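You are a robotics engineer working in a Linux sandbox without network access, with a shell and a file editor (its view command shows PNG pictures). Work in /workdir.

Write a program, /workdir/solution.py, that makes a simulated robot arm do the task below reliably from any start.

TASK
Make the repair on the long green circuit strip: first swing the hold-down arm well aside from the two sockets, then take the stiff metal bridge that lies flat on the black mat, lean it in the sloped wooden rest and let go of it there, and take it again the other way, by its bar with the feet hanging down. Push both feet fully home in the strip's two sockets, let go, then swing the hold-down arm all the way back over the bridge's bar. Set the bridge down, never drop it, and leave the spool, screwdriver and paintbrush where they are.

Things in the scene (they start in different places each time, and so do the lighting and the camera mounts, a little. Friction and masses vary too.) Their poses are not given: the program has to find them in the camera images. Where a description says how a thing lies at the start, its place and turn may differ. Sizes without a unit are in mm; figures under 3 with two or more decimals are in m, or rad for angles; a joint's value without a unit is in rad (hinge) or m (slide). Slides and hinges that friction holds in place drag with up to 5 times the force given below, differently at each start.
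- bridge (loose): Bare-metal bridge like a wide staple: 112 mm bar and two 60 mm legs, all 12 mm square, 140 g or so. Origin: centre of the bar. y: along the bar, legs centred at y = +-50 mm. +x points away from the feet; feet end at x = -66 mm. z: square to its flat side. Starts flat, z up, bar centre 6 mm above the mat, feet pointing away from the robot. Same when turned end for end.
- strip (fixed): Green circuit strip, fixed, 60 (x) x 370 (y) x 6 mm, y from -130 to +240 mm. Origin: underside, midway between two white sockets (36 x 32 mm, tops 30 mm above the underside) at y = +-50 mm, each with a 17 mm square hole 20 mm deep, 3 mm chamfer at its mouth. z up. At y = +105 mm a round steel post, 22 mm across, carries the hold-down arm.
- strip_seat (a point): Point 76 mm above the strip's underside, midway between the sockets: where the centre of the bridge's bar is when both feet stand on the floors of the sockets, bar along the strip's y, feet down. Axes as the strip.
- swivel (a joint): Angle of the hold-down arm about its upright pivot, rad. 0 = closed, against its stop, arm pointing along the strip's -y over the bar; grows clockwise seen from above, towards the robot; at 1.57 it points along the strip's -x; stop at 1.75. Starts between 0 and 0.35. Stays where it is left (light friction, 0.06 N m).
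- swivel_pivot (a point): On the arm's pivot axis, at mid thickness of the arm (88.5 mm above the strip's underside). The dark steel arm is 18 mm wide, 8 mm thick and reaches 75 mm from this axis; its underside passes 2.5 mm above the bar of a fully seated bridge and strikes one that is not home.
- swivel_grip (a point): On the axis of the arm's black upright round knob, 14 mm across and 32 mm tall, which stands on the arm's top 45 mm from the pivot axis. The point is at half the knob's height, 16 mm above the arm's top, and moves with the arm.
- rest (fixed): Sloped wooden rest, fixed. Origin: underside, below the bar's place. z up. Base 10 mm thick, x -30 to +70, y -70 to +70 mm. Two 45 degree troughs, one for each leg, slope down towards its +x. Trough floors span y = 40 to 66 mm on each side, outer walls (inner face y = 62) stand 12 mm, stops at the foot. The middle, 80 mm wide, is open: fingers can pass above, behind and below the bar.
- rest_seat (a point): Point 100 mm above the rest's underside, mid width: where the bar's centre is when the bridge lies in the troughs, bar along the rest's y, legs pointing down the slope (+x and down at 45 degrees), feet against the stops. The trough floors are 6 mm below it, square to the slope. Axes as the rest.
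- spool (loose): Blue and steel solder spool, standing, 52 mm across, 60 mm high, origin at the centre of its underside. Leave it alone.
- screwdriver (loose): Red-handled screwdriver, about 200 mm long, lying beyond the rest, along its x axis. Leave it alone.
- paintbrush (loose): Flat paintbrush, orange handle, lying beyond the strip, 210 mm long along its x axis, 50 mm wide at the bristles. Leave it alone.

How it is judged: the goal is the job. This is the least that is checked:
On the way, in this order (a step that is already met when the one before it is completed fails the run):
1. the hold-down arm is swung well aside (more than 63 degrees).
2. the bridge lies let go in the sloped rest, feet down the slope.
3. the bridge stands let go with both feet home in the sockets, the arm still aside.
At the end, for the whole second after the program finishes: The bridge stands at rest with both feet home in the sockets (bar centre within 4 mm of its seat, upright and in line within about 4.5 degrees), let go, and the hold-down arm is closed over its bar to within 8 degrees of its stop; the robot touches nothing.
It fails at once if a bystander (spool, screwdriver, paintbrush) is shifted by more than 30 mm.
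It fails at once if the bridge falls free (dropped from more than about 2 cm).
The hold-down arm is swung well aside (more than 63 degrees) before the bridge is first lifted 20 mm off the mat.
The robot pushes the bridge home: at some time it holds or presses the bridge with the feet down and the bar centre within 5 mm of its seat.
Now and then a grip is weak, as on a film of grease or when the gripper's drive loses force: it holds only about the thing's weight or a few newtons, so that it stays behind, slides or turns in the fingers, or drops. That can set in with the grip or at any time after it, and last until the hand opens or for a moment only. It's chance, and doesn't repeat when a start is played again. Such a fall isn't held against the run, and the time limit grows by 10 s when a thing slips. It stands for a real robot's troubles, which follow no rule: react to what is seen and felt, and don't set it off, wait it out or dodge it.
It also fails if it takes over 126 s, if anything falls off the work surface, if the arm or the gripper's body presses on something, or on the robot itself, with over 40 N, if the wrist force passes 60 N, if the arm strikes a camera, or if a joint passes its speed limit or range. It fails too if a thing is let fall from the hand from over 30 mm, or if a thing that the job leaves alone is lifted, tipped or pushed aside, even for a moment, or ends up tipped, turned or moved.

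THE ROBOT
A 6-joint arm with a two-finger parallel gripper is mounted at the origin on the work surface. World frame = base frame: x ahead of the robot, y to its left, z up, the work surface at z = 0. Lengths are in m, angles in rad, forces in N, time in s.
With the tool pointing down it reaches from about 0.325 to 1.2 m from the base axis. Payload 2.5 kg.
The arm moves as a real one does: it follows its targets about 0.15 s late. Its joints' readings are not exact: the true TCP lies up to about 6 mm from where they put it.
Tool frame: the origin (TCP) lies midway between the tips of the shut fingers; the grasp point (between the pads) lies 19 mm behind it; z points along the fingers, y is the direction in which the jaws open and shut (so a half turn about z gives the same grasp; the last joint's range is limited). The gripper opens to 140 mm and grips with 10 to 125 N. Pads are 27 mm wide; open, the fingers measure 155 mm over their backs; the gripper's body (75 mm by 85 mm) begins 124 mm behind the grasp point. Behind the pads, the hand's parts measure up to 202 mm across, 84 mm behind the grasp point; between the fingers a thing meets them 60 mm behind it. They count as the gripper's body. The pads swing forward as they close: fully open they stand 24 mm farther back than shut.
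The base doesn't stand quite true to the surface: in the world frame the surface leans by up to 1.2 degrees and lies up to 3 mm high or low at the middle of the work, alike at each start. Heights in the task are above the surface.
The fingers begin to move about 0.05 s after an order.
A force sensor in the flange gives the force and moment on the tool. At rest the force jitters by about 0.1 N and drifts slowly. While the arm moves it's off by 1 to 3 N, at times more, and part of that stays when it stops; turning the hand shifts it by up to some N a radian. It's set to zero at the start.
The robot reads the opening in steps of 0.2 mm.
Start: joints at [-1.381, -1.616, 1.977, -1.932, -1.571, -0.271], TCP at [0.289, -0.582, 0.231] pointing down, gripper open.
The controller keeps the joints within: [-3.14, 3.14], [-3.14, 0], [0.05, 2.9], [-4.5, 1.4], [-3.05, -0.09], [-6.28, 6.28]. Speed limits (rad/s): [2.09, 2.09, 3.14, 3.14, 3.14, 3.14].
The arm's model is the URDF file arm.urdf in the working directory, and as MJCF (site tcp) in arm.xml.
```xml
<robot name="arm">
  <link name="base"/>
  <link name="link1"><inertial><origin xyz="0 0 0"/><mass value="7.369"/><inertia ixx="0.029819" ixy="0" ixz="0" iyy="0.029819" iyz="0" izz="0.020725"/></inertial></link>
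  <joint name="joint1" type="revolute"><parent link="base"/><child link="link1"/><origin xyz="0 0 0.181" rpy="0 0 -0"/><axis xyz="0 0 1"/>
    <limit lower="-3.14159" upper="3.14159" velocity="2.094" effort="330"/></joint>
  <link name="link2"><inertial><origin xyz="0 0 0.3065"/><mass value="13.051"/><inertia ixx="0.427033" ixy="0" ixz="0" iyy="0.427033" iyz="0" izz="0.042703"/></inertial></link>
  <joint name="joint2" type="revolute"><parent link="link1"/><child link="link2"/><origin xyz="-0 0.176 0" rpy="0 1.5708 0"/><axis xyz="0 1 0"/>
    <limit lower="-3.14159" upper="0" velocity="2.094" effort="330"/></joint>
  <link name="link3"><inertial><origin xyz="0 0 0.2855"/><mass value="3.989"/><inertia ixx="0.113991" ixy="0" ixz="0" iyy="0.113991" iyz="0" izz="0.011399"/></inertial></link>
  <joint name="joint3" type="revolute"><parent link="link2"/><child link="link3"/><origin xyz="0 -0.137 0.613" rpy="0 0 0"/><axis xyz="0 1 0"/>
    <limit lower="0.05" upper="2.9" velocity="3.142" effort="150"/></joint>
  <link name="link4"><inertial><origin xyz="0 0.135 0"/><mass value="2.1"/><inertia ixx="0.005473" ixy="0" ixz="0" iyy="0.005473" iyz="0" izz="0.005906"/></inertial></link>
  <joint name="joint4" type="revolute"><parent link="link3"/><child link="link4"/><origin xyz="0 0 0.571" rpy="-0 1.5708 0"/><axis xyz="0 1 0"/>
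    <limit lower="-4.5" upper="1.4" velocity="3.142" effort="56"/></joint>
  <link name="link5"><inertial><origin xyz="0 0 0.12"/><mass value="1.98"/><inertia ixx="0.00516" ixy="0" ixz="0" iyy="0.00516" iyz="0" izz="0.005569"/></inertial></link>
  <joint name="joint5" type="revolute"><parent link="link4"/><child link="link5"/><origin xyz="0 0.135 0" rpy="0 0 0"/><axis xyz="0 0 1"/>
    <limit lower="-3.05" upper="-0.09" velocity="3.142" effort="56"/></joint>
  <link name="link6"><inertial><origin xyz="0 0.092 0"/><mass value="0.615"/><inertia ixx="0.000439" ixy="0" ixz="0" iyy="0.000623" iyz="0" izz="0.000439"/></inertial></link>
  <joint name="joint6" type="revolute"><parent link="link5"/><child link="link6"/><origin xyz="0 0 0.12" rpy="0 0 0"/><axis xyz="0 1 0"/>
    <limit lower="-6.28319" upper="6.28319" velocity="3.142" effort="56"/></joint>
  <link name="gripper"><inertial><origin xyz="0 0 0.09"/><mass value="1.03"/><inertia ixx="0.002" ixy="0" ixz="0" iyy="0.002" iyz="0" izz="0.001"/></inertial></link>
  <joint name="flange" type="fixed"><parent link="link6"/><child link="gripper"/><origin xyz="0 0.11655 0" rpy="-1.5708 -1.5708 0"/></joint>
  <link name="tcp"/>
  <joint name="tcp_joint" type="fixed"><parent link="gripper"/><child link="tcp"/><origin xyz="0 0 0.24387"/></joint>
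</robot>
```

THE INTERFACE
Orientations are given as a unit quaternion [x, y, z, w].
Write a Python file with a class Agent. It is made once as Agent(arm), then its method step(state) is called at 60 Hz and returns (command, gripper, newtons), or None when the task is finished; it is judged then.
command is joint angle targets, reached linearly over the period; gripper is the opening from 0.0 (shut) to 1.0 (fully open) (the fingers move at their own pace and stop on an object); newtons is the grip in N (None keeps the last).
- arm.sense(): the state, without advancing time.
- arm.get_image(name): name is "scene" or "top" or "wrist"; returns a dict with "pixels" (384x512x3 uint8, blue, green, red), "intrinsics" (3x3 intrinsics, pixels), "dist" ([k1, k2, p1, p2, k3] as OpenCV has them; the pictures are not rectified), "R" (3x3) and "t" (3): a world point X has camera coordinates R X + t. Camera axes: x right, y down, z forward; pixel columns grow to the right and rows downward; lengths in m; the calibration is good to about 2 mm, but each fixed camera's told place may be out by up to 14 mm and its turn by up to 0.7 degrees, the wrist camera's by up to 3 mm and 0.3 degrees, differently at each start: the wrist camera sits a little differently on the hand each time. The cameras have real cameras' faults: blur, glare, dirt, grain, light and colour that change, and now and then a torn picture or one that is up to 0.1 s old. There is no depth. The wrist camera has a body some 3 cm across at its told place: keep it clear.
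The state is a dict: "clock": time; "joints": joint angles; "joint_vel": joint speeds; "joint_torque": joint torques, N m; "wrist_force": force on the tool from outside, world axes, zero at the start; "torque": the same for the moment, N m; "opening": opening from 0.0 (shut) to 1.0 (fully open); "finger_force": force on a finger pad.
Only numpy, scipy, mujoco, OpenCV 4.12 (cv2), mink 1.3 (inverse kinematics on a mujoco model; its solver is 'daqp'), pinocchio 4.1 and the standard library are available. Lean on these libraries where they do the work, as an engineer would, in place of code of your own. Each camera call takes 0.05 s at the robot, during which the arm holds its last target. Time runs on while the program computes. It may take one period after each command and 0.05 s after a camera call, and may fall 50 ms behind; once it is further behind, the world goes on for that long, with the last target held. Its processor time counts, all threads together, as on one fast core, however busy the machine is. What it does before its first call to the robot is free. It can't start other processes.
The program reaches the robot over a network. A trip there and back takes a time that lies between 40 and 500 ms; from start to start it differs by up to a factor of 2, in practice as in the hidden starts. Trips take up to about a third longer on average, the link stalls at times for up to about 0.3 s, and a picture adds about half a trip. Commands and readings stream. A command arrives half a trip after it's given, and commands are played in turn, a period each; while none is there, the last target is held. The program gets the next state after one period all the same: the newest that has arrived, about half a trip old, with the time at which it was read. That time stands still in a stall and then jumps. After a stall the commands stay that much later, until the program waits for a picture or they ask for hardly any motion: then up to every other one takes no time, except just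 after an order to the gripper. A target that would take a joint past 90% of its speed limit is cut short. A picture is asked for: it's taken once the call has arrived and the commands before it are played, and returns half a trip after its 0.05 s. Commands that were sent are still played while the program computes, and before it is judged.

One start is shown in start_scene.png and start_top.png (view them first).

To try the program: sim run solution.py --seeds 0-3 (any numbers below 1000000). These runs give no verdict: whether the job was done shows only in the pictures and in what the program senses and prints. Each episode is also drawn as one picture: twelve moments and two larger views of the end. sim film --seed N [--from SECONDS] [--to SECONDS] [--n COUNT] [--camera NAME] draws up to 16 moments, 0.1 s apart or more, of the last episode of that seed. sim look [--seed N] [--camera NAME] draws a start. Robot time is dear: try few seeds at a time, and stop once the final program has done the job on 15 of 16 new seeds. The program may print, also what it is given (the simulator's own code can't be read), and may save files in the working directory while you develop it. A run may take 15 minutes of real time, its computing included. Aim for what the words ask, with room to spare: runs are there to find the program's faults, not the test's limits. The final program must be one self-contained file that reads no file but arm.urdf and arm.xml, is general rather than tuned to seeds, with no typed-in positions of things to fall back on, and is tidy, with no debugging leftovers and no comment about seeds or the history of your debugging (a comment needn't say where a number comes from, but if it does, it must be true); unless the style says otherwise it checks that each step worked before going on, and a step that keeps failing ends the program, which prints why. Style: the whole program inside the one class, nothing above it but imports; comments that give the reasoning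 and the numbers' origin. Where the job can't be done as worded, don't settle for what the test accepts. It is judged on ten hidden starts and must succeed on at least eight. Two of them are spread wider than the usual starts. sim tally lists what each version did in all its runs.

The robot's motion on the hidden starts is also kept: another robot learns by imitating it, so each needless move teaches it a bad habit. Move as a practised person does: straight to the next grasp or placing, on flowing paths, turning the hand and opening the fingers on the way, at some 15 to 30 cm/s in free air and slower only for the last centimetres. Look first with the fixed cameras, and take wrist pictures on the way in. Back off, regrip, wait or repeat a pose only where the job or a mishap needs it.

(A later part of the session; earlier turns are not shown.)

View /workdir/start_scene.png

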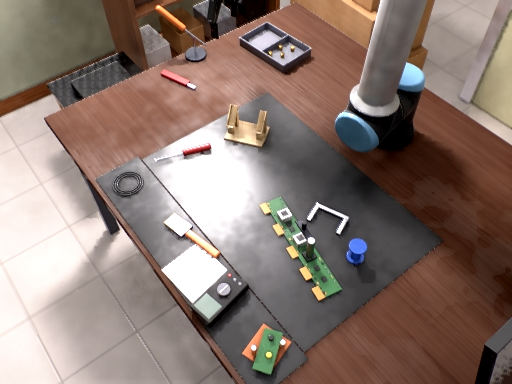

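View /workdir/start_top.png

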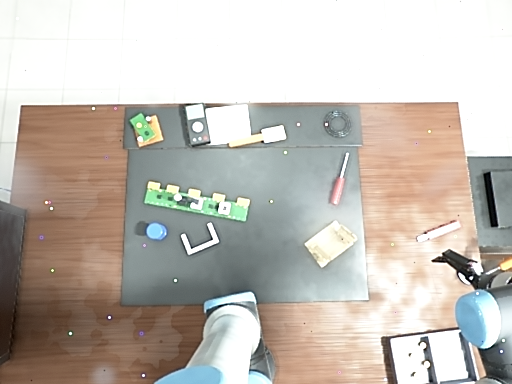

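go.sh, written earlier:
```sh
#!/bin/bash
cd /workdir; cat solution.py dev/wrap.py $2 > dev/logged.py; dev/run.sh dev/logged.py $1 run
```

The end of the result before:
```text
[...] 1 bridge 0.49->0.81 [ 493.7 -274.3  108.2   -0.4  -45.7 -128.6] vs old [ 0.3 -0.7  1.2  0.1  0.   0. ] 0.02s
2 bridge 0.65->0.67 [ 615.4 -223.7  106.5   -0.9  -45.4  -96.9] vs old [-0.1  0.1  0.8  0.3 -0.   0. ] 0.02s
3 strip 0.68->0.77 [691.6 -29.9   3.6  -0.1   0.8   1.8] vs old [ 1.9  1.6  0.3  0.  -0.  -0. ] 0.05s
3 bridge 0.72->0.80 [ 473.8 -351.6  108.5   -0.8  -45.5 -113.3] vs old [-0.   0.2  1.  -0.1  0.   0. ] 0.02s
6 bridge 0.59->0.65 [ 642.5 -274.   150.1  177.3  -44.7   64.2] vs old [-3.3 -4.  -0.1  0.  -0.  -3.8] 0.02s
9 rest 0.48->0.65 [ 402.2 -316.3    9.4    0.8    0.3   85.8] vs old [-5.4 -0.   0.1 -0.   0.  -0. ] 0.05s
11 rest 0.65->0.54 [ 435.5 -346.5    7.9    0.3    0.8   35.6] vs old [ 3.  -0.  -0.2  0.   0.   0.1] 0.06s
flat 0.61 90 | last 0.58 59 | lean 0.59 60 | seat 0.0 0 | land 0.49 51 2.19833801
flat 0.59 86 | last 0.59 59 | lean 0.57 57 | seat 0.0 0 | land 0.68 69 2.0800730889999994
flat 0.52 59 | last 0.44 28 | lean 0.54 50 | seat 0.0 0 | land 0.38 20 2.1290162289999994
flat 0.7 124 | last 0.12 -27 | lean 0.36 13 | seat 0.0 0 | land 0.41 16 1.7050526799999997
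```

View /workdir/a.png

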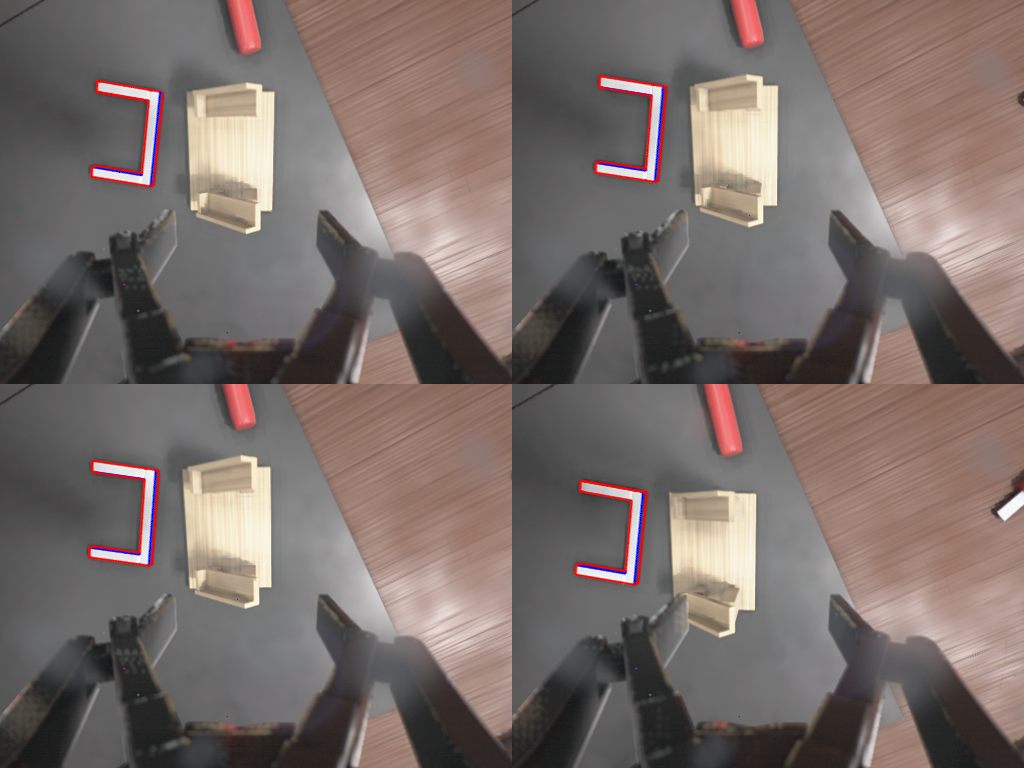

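```bash
cd /workdir && cat -n solution.py | sed -n 1,420p
```

```bash
cd /workdir && cat -n solution.py | sed -n 420,900p
```

```bash
cd /workdir && ls dev data; cat dev/go.sh dev/wrap.py dev/refit.py dev/rec.py dev/tab.py; sim tally
```

```text
     1	import itertools
     2	from types import SimpleNamespace
     3	
     4	import cv2
     5	import mink
     6	import mujoco
     7	import numpy as np
     8	from scipy.ndimage import map_coordinates
     9	from scipy.spatial import cKDTree
    10	from scipy.spatial.transform import Rotation
    11	
    12	
    13	class Agent:
    14	    """Swings the hold-down arm aside, turns the bridge by way of the rest, seats it and closes the arm.
    15	
    16	    The fixed cameras find the things to a centimetre or two. On the way in to each grasp or placing, one
    17	    wrist picture is matched against the edges of a model of the thing, which leaves about a millimetre;
    18	    touch finds the last of the depth. The job is a generator that yields one command a period.
    19	    Poses are 4x4 matrices in m.
    20	    """
    21	
    22	    class Mishap(Exception):
    23	        """A step did not work."""
    24	
    25	    RATE = 60
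    26	    TRIES = 8                      # mishaps before giving up
    27	    DEADLINE = 112                 # s; a new try begun later could not end within the 126 s
    28	
    29	    FAST, NEAR = 0.27, 0.10        # m/s, in free air and over the last centimetres
    30	    TURN_SPEED = 1.5               # rad/s of the hand
    31	    JOINT_SPEED = 0.6 * np.array([2.09, 2.09, 3.14, 3.14, 3.14, 3.14])
    32	
    33	    STROKE, BAR, KNOB = 0.140, 0.012, 0.014
    34	    LOOK_GAP = 0.060               # wide enough for the camera to see the bridge's far leg between the fingers
    35	    PASS_GAP = 0.040               # 13 mm or more to spare on each side of the bar or the knob
    36	
    37	    # The surface's lean and the joints' errors are the same at each start. Touching the mat with the
    38	    # fingertips at eight places gave this plane (z at the base axis, dz/dx, dz/dy) to 0.15 mm, and showed
    39	    # that the wrist camera sees things DEPTH_BIAS too far away. The plane only steadies the pictures' fit.
    40	    SURFACE = (0.01274, -0.01415, -0.0044)
    41	    DEPTH_BIAS = 0.0016
    42	
    43	    # How far a fit may trust its starting pose: standard deviations along x, y, z in mm and about them in mrad.
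    44	    ON_SURFACE = (20, 20, 1, 2, 2, 100)
    45	    SEEN_BEFORE = (4, 4, 0.5, 2, 2, 4)
    46	    ASKEW = (15, 15, 8, 120, 120, 120)
    47	    SEEN = 0.45                    # share of the outline that must be found; clear views give 0.7 to 0.95
    48	    UNSEEN = SimpleNamespace(pose=None, share=0.0, evidence=0.0)
    49	
    50	    # Mixes of blue, green and red that fall from a thing to what is behind it. They tell its true rim from the
    51	    # rim of its shadow. "strip" is the strip's white sockets and steel post, "board" its green part.
    52	    TINT = {"board": (-0.45, 1, -0.45), "strip": (1, 0, 1), "rest": (-0.8, 0.5, 0.5), "bridge": (1, 1, 1)}
    53	
    54	    CELL = 0.004                   # the coarse search's grid, about one pixel of a fixed camera
    55	    CIRCLE = np.radians(np.arange(0, 360, 6))
    56	    BODIES = ("strip", "swivel", "rest", "spool", "hand", "bridge")
    57	
    58	    def __init__(self, arm):
    59	        cv2.setNumThreads(1)
    60	        self.arm = arm
    61	        self.ik = mink.Configuration(mujoco.MjModel.from_xml_path("arm.xml"))
    62	        self.ik_task = mink.FrameTask("tcp", "site", position_cost=1.0, orientation_cost=1.0)
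    63	        self.ik_limits = [mink.ConfigurationLimit(self.ik.model)]
    64	        self.build_scene()
    65	        # The bridge in the rest's and in the strip's frame. Its y runs against theirs, so that the hand's
    66	        # camera stays on the same end of the bar from the mat to the sockets.
    67	        self.LEANING = self.pose((0, 0, 0.100), "YZ", (np.pi / 4, np.pi))
    68	        self.SEATED = self.pose((0, 0, 0.076), "YZ", (np.pi / 2, np.pi))
    69	        self.at = {}               # where each thing is believed to be
    70	        self.angle = 0.175         # of the hold-down arm: the middle of its starting range until it is seen
    71	        self.held = None           # the bridge in the hand's frame, while it is held
    72	        self.askew = self.leaned = self.felt_home = self.pried = False
    73	        self.searches = 0          # for the bridge, since it was last held
    74	        self.gap, self.newtons = self.STROKE, 10.0
    75	        self.felt, self.zero = [], np.zeros(3)
    76	        self.commands = self.job()
    77	
    78	    def step(self, state):
    79	        self.state = state
    80	        self.pried |= self.opening() > self.BAR + 0.002
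    81	        self.felt = self.felt[-self.RATE // 2:] + [state["wrist_force"]]
    82	        return next(self.commands, None)
    83	
    84	    # ---------------------------------------------------------------- the job; each step returns the next
    85	
    86	    def job(self):
    87	        self.q = np.array(self.state["joints"])
    88	        self.home = self.tcp()
    89	        stage, mishaps = self.survey, 0
    90	        while stage:
    91	            try:
    92	                stage = yield from stage()
    93	            except self.Mishap as why:
    94	                mishaps += 1
    95	                print(f"{self.state['clock']:.1f} s, {stage.__name__}: {why}")
    96	                if mishaps >= self.TRIES or self.state["clock"] > self.DEADLINE:
    97	                    print("Giving up: the step keeps failing.")
    98	                    return
    99	                if stage in (self.open_arm, self.close_arm):
   100	                    yield from self.release()
   101	                elif stage != self.survey and self.held is None:
   102	                    stage = self.find_bridge
   103	
   104	    def survey(self):
   105	        """Finds everything with the two fixed cameras."""
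   106	        views = [self.picture("top"), self.picture("scene")]
   107	        self.calibrate_wrist()
   108	        ahead = self.on_surface(0.6, 0)[:3, 3]    # only sets the perspective of the search's stencils
   109	        # The cameras may disagree by 4 cm. The bridge is the most distinct thing, so it lines them up.
   110	        bridge, spots = self.search(views, "bridge", ahead + (0, 0, self.BAR / 2), self.CIRCLE, slack=6)
   111	        for view, spot in zip(views, spots):
   112	            view.T[:3, 3] += bridge[:3, 3] - spot
   113	        # The rest is tall, so its outline depends on its place: find that first, then its turn.
   114	        rest = self.search(views, "rest", ahead, self.CIRCLE[::3], slack=3)[0]
   115	        self.at = {"bridge": bridge,
   116	                   "rest": self.search(views, "rest", rest[:3, 3], self.CIRCLE)[0],
   117	                   "strip": self.search(views, "strip", ahead, np.radians(np.arange(-60, 61, 4)))[0],
   118	                   "spool": self.search(views, "spool", ahead, [0.0])[0]}
   119	        self.shift(self.at, np.zeros(3))
   120	        yield self.command()
   121	        return self.open_arm
   122	
   123	    def open_arm(self):
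   124	        yield from self.travel(self.raised(self.knob_grip(self.angle), 0.06), self.LOOK_GAP, leave=0.035)
   125	        before = self.at["strip"]
   126	        view = yield from self.sight("strip", 0.035, 0.08, self.ON_SURFACE)
   127	        # The fixed cameras are out by much the same amount for everything on the mat.
   128	        self.shift(("bridge", "rest", "spool"), (self.at["strip"] - before)[:3, 3])
   129	        self.angle = self.read_angle(view, self.angle, 0.25)
   130	        # 83 degrees is well past the 63 asked for; another angle if the arm would then be in the hand's way.
   131	        start, room = self.angle, {}
   132	        for self.angle in (1.45, 1.35, 1.6, 1.68):
   133	            room[self.angle] = round(self.room_for(self.grip(0, 0.002)), 3)
   134	        self.angle = start
   135	        yield from self.swing(max(room, key=room.get))
   136	        return self.take
   137	
   138	    def take(self):
   139	        """Takes the bridge from the mat, or from wherever it has fallen."""
   140	        grip = self.choose_grip()
   141	        yield from self.travel(self.at["bridge"] @ grip @ self.pose((0, 0, -0.07)), self.LOOK_GAP, leave=0.035)
   142	        before = self.at["bridge"]
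   143	        yield from self.sight("bridge", 0.025, 0.12, self.ASKEW if self.askew else self.ON_SURFACE)
   144	        if not self.askew:
   145	            self.shift(("rest", "spool"), (self.at["bridge"] - before)[:3, 3])
   146	        grip = self.choose_grip()
   147	        yield from self.move([(self.at["bridge"] @ grip @ self.pose((0, 0, -0.025)), 0.15),
   148	                              (self.at["bridge"] @ grip, 0.07)], self.PASS_GAP)
   149	        yield from self.take_hold(grip)
   150	        by_the_bar = grip[0, 2] < -0.5
   151	        return self.insert if by_the_bar and self.leaned else self.lean
   152	
   153	    def lean(self):
   154	        yield from self.travel(self.raised(self.placing("rest", self.LEANING), 0.04), leave=0.03)
   155	        view = yield from self.sight("rest", 0.025, 0.12, self.ON_SURFACE)
   156	        self.see_held(view)
   157	        # Straight down meets the trough floors and the stops together.
   158	        place = self.placing("rest", self.LEANING)
   159	        yield from self.move([(self.raised(place, 0.02), self.NEAR), (self.raised(place, 0.0035), 0.06)], limit=8)
   160	        yield from self.press(0.01, 3, lead=0.0012)
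   161	        self.at["bridge"] = self.at["rest"] @ self.LEANING
   162	        yield from self.release()
   163	        # The open hand rolls a quarter turn round the bar, in the rest's open middle.
   164	        yield from self.move([(self.tcp() @ self.pose((0, 0, -0.012)), self.NEAR),
   165	                              (self.at["bridge"] @ self.grip(np.pi / 2, -0.016), self.FAST)], self.LOOK_GAP)
   166	        return self.take_upright
   167	
   168	    def take_upright(self):
   169	        # The joints' errors are some 3 mm different in this posture, so the rest is sighted afresh. Seen
   170	        # along its legs the bridge mirrors the mat and shows faintly: the rest says where it must be.
   171	        view = yield from self.sight("rest", 0.008, 0, (4, 4, 1.5, 2, 2, 4))
   172	        bridge = self.fit(view, "bridge", self.at["rest"] @ self.LEANING, 0.006, 0, (1, 1, 1, 5, 5, 5))
   173	        if bridge.share < 0.35:
   174	            raise self.Mishap("the bridge is not seen lying in the rest")
   175	        self.at["bridge"] = bridge.pose
   176	        grip = self.grip(np.pi / 2, 0.019)
   177	        yield from self.move([(self.at["bridge"] @ grip, self.NEAR)], self.PASS_GAP)
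   178	        yield from self.take_hold(grip)
   179	        self.leaned = True
   180	        return self.insert
   181	
   182	    def insert(self):
   183	        # The picture is taken just short of the strip, where the bright bar shows against the mat and not
   184	        # against a white socket.
   185	        yield from self.travel(self.placing("strip", self.pose((-0.05, -0.02, 0.045)) @ self.SEATED), leave=0.03)
   186	        view = yield from self.sight("strip", 0.008, 0, self.SEEN_BEFORE)
   187	        self.see_held(view)
   188	        # The holes are 20 mm deep: slow from 4 mm above their mouths, by touch for the last 4 mm.
   189	        place = self.placing("strip", self.SEATED)
   190	        yield from self.move([(self.raised(place, 0.04), 0.15), (self.raised(place, 0.024), 0.06),
   191	                              (self.raised(place, 0.004), 0.03)], limit=10)
   192	        depth = yield from self.press(0.011, 7, lead=0.0018)
   193	        if depth is not None and depth < -0.004:
   194	            raise self.Mishap("the feet stopped short of the sockets' floors")
   195	        self.felt_home = depth is not None
   196	        self.at["bridge"] = self.at["strip"] @ self.SEATED
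   197	        yield from self.release()
   198	        return self.check_seat
   199	
   200	    def check_seat(self):
   201	        """Looks at the bridge on the way to the knob: the arm would strike one that is not home."""
   202	        way = self.between(self.raised(self.tcp(), 0.07), self.raised(self.knob_grip(self.angle), 0.05), 0.002)
   203	        yield from self.travel(way[len(way) * 3 // 5], leave=0.04)
   204	        view = yield from self.look()
   205	        bridge = self.fit(view, "bridge", self.at["strip"] @ self.SEATED, 0.012, 0, (3, 3, 3, 30, 30, 30))
   206	        if not (self.is_at(bridge.pose, "strip", self.SEATED) if bridge.share > self.SEEN else self.felt_home):
   207	            raise self.Mishap("the bridge is not standing home in the sockets")
   208	        return self.close_arm
   209	
   210	    def close_arm(self):
   211	        # Aimed at the stop itself: each millimetre past it would be 20 N at the knob.
   212	        yield from self.swing(0.0)
   213	        yield from self.move([(self.raised(self.tcp(), 0.06), 0.15)])
   214	        view = yield from self.sight("strip", 0.008, 0, self.SEEN_BEFORE)
   215	        self.angle = self.read_angle(view, 0.8, 0.9)
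   216	        if self.angle > 0.09:      # 5 of the 8 degrees allowed
   217	            raise self.Mishap("the hold-down arm is not closed")
   218	
   219	    def find_bridge(self):
   220	        """After a slip or a miss: looks from above for where the bridge now is, and goes on from there."""
   221	        self.felt_home = False
   222	        self.searches += 1
   223	        yield from self.release()
   224	        last, found = self.at.pop("bridge"), None
   225	        try:
   226	            if self.searches != 2:
   227	                found = yield from self.look_about(last)
   228	            if found is None:
   229	                # It is out of the wrist camera's sight, or that has misled once: clear the fixed cameras' view.
   230	                yield from self.travel(self.home, leave=0.03)
   231	                yield from self.wait(0.2)
   232	                last = self.search([self.picture("top"), self.picture("scene")], "bridge",
   233	                                   self.on_surface(*last[:2, 3], self.BAR / 2)[:3, 3], self.CIRCLE, slack=6)[0]
   234	                found = yield from self.look_about(last)
   235	        finally:
   236	            self.at["bridge"] = bridge = last if found is None else found
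   237	        if found is None:
   238	            raise self.Mishap("the bridge is nowhere to be seen")
   239	        # Of its two like poses: flat side up or, if it stands, with its y as in the sockets.
   240	        if (bridge[2, 2] if abs(bridge[2, 2]) > 0.4 else -bridge[1, 1]) < 0:
   241	            self.at["bridge"] = bridge = bridge @ self.pose(axes="x", angles=np.pi)
   242	        self.askew = not self.lies_flat(bridge)
   243	        if not self.askew:
   244	            self.shift(["bridge"], np.zeros(3))
   245	        if self.is_at(bridge, "rest", self.LEANING):
   246	            self.at["bridge"] = self.at["rest"] @ self.LEANING
   247	            yield from self.travel(self.at["bridge"] @ self.grip(np.pi / 2, -0.016), self.LOOK_GAP)
   248	            return self.take_upright
   249	        # One that has dropped into the sockets is taken again too, and pushed home.
   250	        return self.take
   251	
   252	    def look_about(self, last):
   253	        """The bridge's pose as the wrist camera sees it from above where it last was, or None."""
   254	        above = self.pose((*last[:2, 3], 0.17), "ZX", (self.heading(self.tcp())[0], np.pi))
   255	        yield from self.travel(above @ self.pose((-0.05, 0, 0)), self.STROKE, leave=0.03)
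   256	        view = yield from self.look()
   257	        self.forget_edges(view)
   258	        flat = self.search([view], "bridge", self.on_surface(*last[:2, 3], self.BAR / 2)[:3, 3], self.CIRCLE, least=0)
   259	        likely = [flat[0], last, self.at["rest"] @ self.LEANING, self.at["strip"] @ self.SEATED]
   260	        best = self.recognise(view, likely, 0.008, 0.04, (6, 6, 3, 40, 40, 60))
   261	        if best.share < 0.7:
   262	            best = max(best, self.recognise(view, self.landings(last), 0.04, 0.08, self.ASKEW),
   263	                       key=lambda fit: fit.evidence)
   264	        return best.pose if best.share > self.SEEN else None
   265	
   266	    def lies_flat(self, bridge):
   267	        return abs(bridge[2, 2]) > 0.995 and bridge[2, 3] < self.on_surface(*bridge[:2, 3])[2, 3] + 0.011
   268	
   269	    # ---------------------------------------------------------------- grasps
   270	
   271	    def grip(self, roll, depth, along=0.0):
   272	        """The hand in the bridge's frame: from its flat side (roll 0) or over the bar (roll 90 degrees),
   273	        the fingertips `depth` past the bar's centre."""
   274	        return self.pose(axes="YZX", angles=(roll, np.pi / 2, np.pi)) @ self.pose((along, 0, depth))
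   275	
   276	    def choose_grip(self):
   277	        """The first grip with room for the hand. On the mat the tips go 2 mm past the bar's centre: they hold
   278	        8 mm of it and stay 4 mm off the mat, which is so stiff that 2 mm into it would be 60 N."""
   279	        options = []
   280	        for (roll, depth), along in itertools.product(((np.pi / 2, 0.019), (0, 0.002), (0, -0.001)),
   281	                                                      (0, 0.012, -0.012, 0.02, -0.02)):
   282	            grip = self.grip(roll, depth, along)
   283	            hand = self.at["bridge"] @ grip
   284	            tips = [hand @ (x, y, -0.001, 1) for x in (-0.0135, 0.0135) for y in (-0.027, 0.027)]
   285	            if hand[2, 2] < -0.6 and min(t[2] - self.on_surface(*t[:2])[2, 3] for t in tips) > 0.002:
   286	                options.append((round(self.room_for(grip), 3), grip))
   287	        room, grip = max(options, key=lambda option: option[0], default=(-1, None))
   288	        if room < 0:
   289	            raise self.Mishap("there is no room to take the bridge where it lies")
   290	        return grip
   291	
   292	    def room_for(self, grip):
   293	        """The hand's clearance on its way in to a grip; 8 mm counts as plenty."""
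   294	        return min(0.008, *(self.clearance(self.at["bridge"] @ grip @ self.pose((0, 0, -back)),
   295	                                           self.PASS_GAP + back / 3, ignore="bridge") for back in (0, 0.025, 0.05)))
   296	
   297	    def take_hold(self, grip):
   298	        # Ten times the bridge's weight holds it well, yet lets it slide in the pads before 60 N if it
   299	        # should meet something. Taken by the fingertips from its flat side, its legs' leverage needs more.
   300	        yield from self.close(12 if grip[0, 2] < -0.5 else 16, self.BAR)
   301	        self.held, self.pried, self.searches = np.linalg.inv(grip), False, 0
   302	
   303	    def placing(self, name, bridge):
   304	        """Where the hand must be for the held bridge to have this pose in the named thing's frame."""
   305	        return self.at[name] @ bridge @ np.linalg.inv(self.held)
   306	
   307	    def is_at(self, bridge, name, place):
   308	        off = np.linalg.inv(self.at[name] @ place) @ bridge
   309	        return np.linalg.norm(off[:3, 3]) < 0.007 and min(off[0, 0], abs(off[1, 1])) > np.cos(0.1)
   310	
   311	    def swivel(self, angle):
   312	        return self.at["strip"] @ self.pose((0, 0.105, 0.0885), "z", -angle)
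   313	
   314	    def knob_grip(self, angle):
   315	        """Tips 9 mm above the arm, jaws across it: the pads push the knob round and leave it free to slide."""
   316	        return self.swivel(angle) @ self.pose((0, -0.045, 0.013), "ZX", (-np.pi / 2, np.pi))
   317	
   318	    def swing(self, goal):
   319	        grip = self.knob_grip(self.angle)
   320	        yield from self.move([(self.raised(grip, 0.04), 0.2), (grip, self.NEAR)], self.PASS_GAP)
   321	        yield from self.close(10, self.KNOB)
   322	        try:
   323	            yield from self.move([(self.knob_grip(a), self.NEAR if a > 0.1 or goal > 1 else 0.02)
   324	                                  for a in np.linspace(self.angle, goal, 25)[1:]], limit=30)
   325	        finally:
   326	            knob = np.linalg.inv(self.swivel(0)) @ self.tcp()[:, 3]
   327	            self.angle = np.arctan2(-knob[0], -knob[1])
   328	        yield from self.wait(0.15)  # the fingers answer sooner than the arm
   329	        if abs(self.opening() - self.KNOB) > 0.004:
   330	            raise self.Mishap("the knob did not stay between the fingers")
   331	        yield from self.release()
   332	
   333	    def close(self, newtons, width):
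   334	        self.newtons = newtons
   335	        for _ in range(round(1.5 * self.RATE)):
   336	            self.gap = max(self.gap - 0.15 / self.RATE, 0.0)
   337	            yield self.command()
   338	            if self.opening() < width / 2:
   339	                raise self.Mishap("the fingers closed on nothing")
   340	            if self.gap == 0 and self.opening() < width + 0.002 and self.state["finger_force"] > newtons / 2:
   341	                return
   342	        raise self.Mishap("the fingers found no firm hold")
   343	
   344	    def release(self):
   345	        self.held = None
   346	        if self.gap < self.PASS_GAP:
   347	            for self.gap in np.linspace(max(self.gap, self.opening()), self.PASS_GAP, 12):
   348	                yield self.command()
   349	
   350	    def opening(self):
   351	        return self.state["opening"] * self.STROKE
   352	
   353	    # ---------------------------------------------------------------- poses and motion
   354	
   355	    @staticmethod
   356	    def pose(xyz=(0, 0, 0), axes="z", angles=0.0):
   357	        T = np.eye(4)
   358	        T[:3, :3] = Rotation.from_euler(axes, angles).as_matrix()
   359	        T[:3, 3] = xyz
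   360	        return T
   361	
   362	    def raised(self, T, height):
   363	        return self.pose((0, 0, height)) @ T
   364	
   365	    def on_surface(self, x, y, height=0.0, yaw=0.0):
   366	        level, dx, dy = self.SURFACE
   367	        return self.pose((x, y, level + dx * x + dy * y + height), "XYZ", (dy, -dx, yaw))
   368	
   369	    def shift(self, names, by):
   370	        """Slides the believed poses of things over the surface."""
   371	        for name in names:
   372	            T = self.at[name]
   373	            self.at[name] = self.on_surface(*(T[:3, 3] + by)[:2], self.BAR / 2 * (name == "bridge"),
   374	                                            np.arctan2(T[1, 0], T[0, 0]))
   375	
   376	    def tcp(self, q=None):
   377	        self.ik.update(self.q if q is None else q)
   378	        return self.ik.get_transform_frame_to_world("tcp", "site").as_matrix()
   379	
   380	    @staticmethod
   381	    def heading(T):
   382	        """The hand's turn and its two tilts from pointing down. The turn is kept within half a turn of the
   383	        camera pointing along -y, as it does for most of the job, so that the last joint never winds up."""
   384	        angles = Rotation.from_matrix(T[:3, :3] * (1, -1, -1)).as_euler("ZYX")
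   385	        return angles - (2 * np.pi * (angles[0] > np.pi / 2), 0, 0)
   386	
   387	    def between(self, A, B, spacing):
   388	        """Hand poses on the straight way from A (left out) to B."""
   389	        a, b = self.heading(A), self.heading(B)
   390	        n = 1 + int(max(np.linalg.norm((B - A)[:3, 3]), 0.15 * np.linalg.norm(b - a)) / spacing)
   391	        return [self.pose(A[:3, 3] + u * (B - A)[:3, 3], "ZYX", a + u * (b - a) + (0, 0, np.pi))
   392	                for u in np.arange(1, n + 1) / n]
   393	
   394	    def trajectory(self, legs):
   395	        """Joint targets, one a period, along straight legs given as (pose, speed). A 0.37 s moving average
   396	        rounds the corners and eases the start and the stop."""
   397	        last = self.tcp()
   398	        knots, times = [self.q], [0.0]
   399	        for goal, speed in legs:
   400	            for T in self.between(last, goal, 0.012):
   401	                self.ik_task.set_target(mink.SE3.from_matrix(T))
   402	                for _ in range(3):
   403	                    change = mink.solve_ik(self.ik, [self.ik_task], 1.0, "daqp", 1e-9, limits=self.ik_limits)
   404	                    self.ik.integrate_inplace(change, 1.0)
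   405	                if np.linalg.norm(self.ik_task.compute_error(self.ik)) > 0.002:
   406	                    raise self.Mishap("the way is out of the arm's reach")
   407	                turn = Rotation.from_matrix(T[:3, :3] @ last[:3, :3].T).magnitude()
   408	                times.append(times[-1] + max(np.linalg.norm((T - last)[:3, 3]) / speed, turn / self.TURN_SPEED,
   409	                                             *np.abs(self.ik.q - knots[-1]) / self.JOINT_SPEED, 1e-4))
   410	                knots.append(self.ik.q)
   411	                last = T
   412	        window = np.hanning(24)[1:-1]
   413	        ticks = np.arange(2 - len(window), times[-1] * self.RATE + len(window)) / self.RATE
   414	        return np.column_stack([np.convolve(np.interp(ticks, times, joint), window / window.sum(), "valid")
   415	                                for joint in np.transpose(knots)])
   416	
   417	    def command(self):
   418	        return self.q, self.gap / self.STROKE, self.newtons
   419	
   420	    def wait(self, seconds):
```

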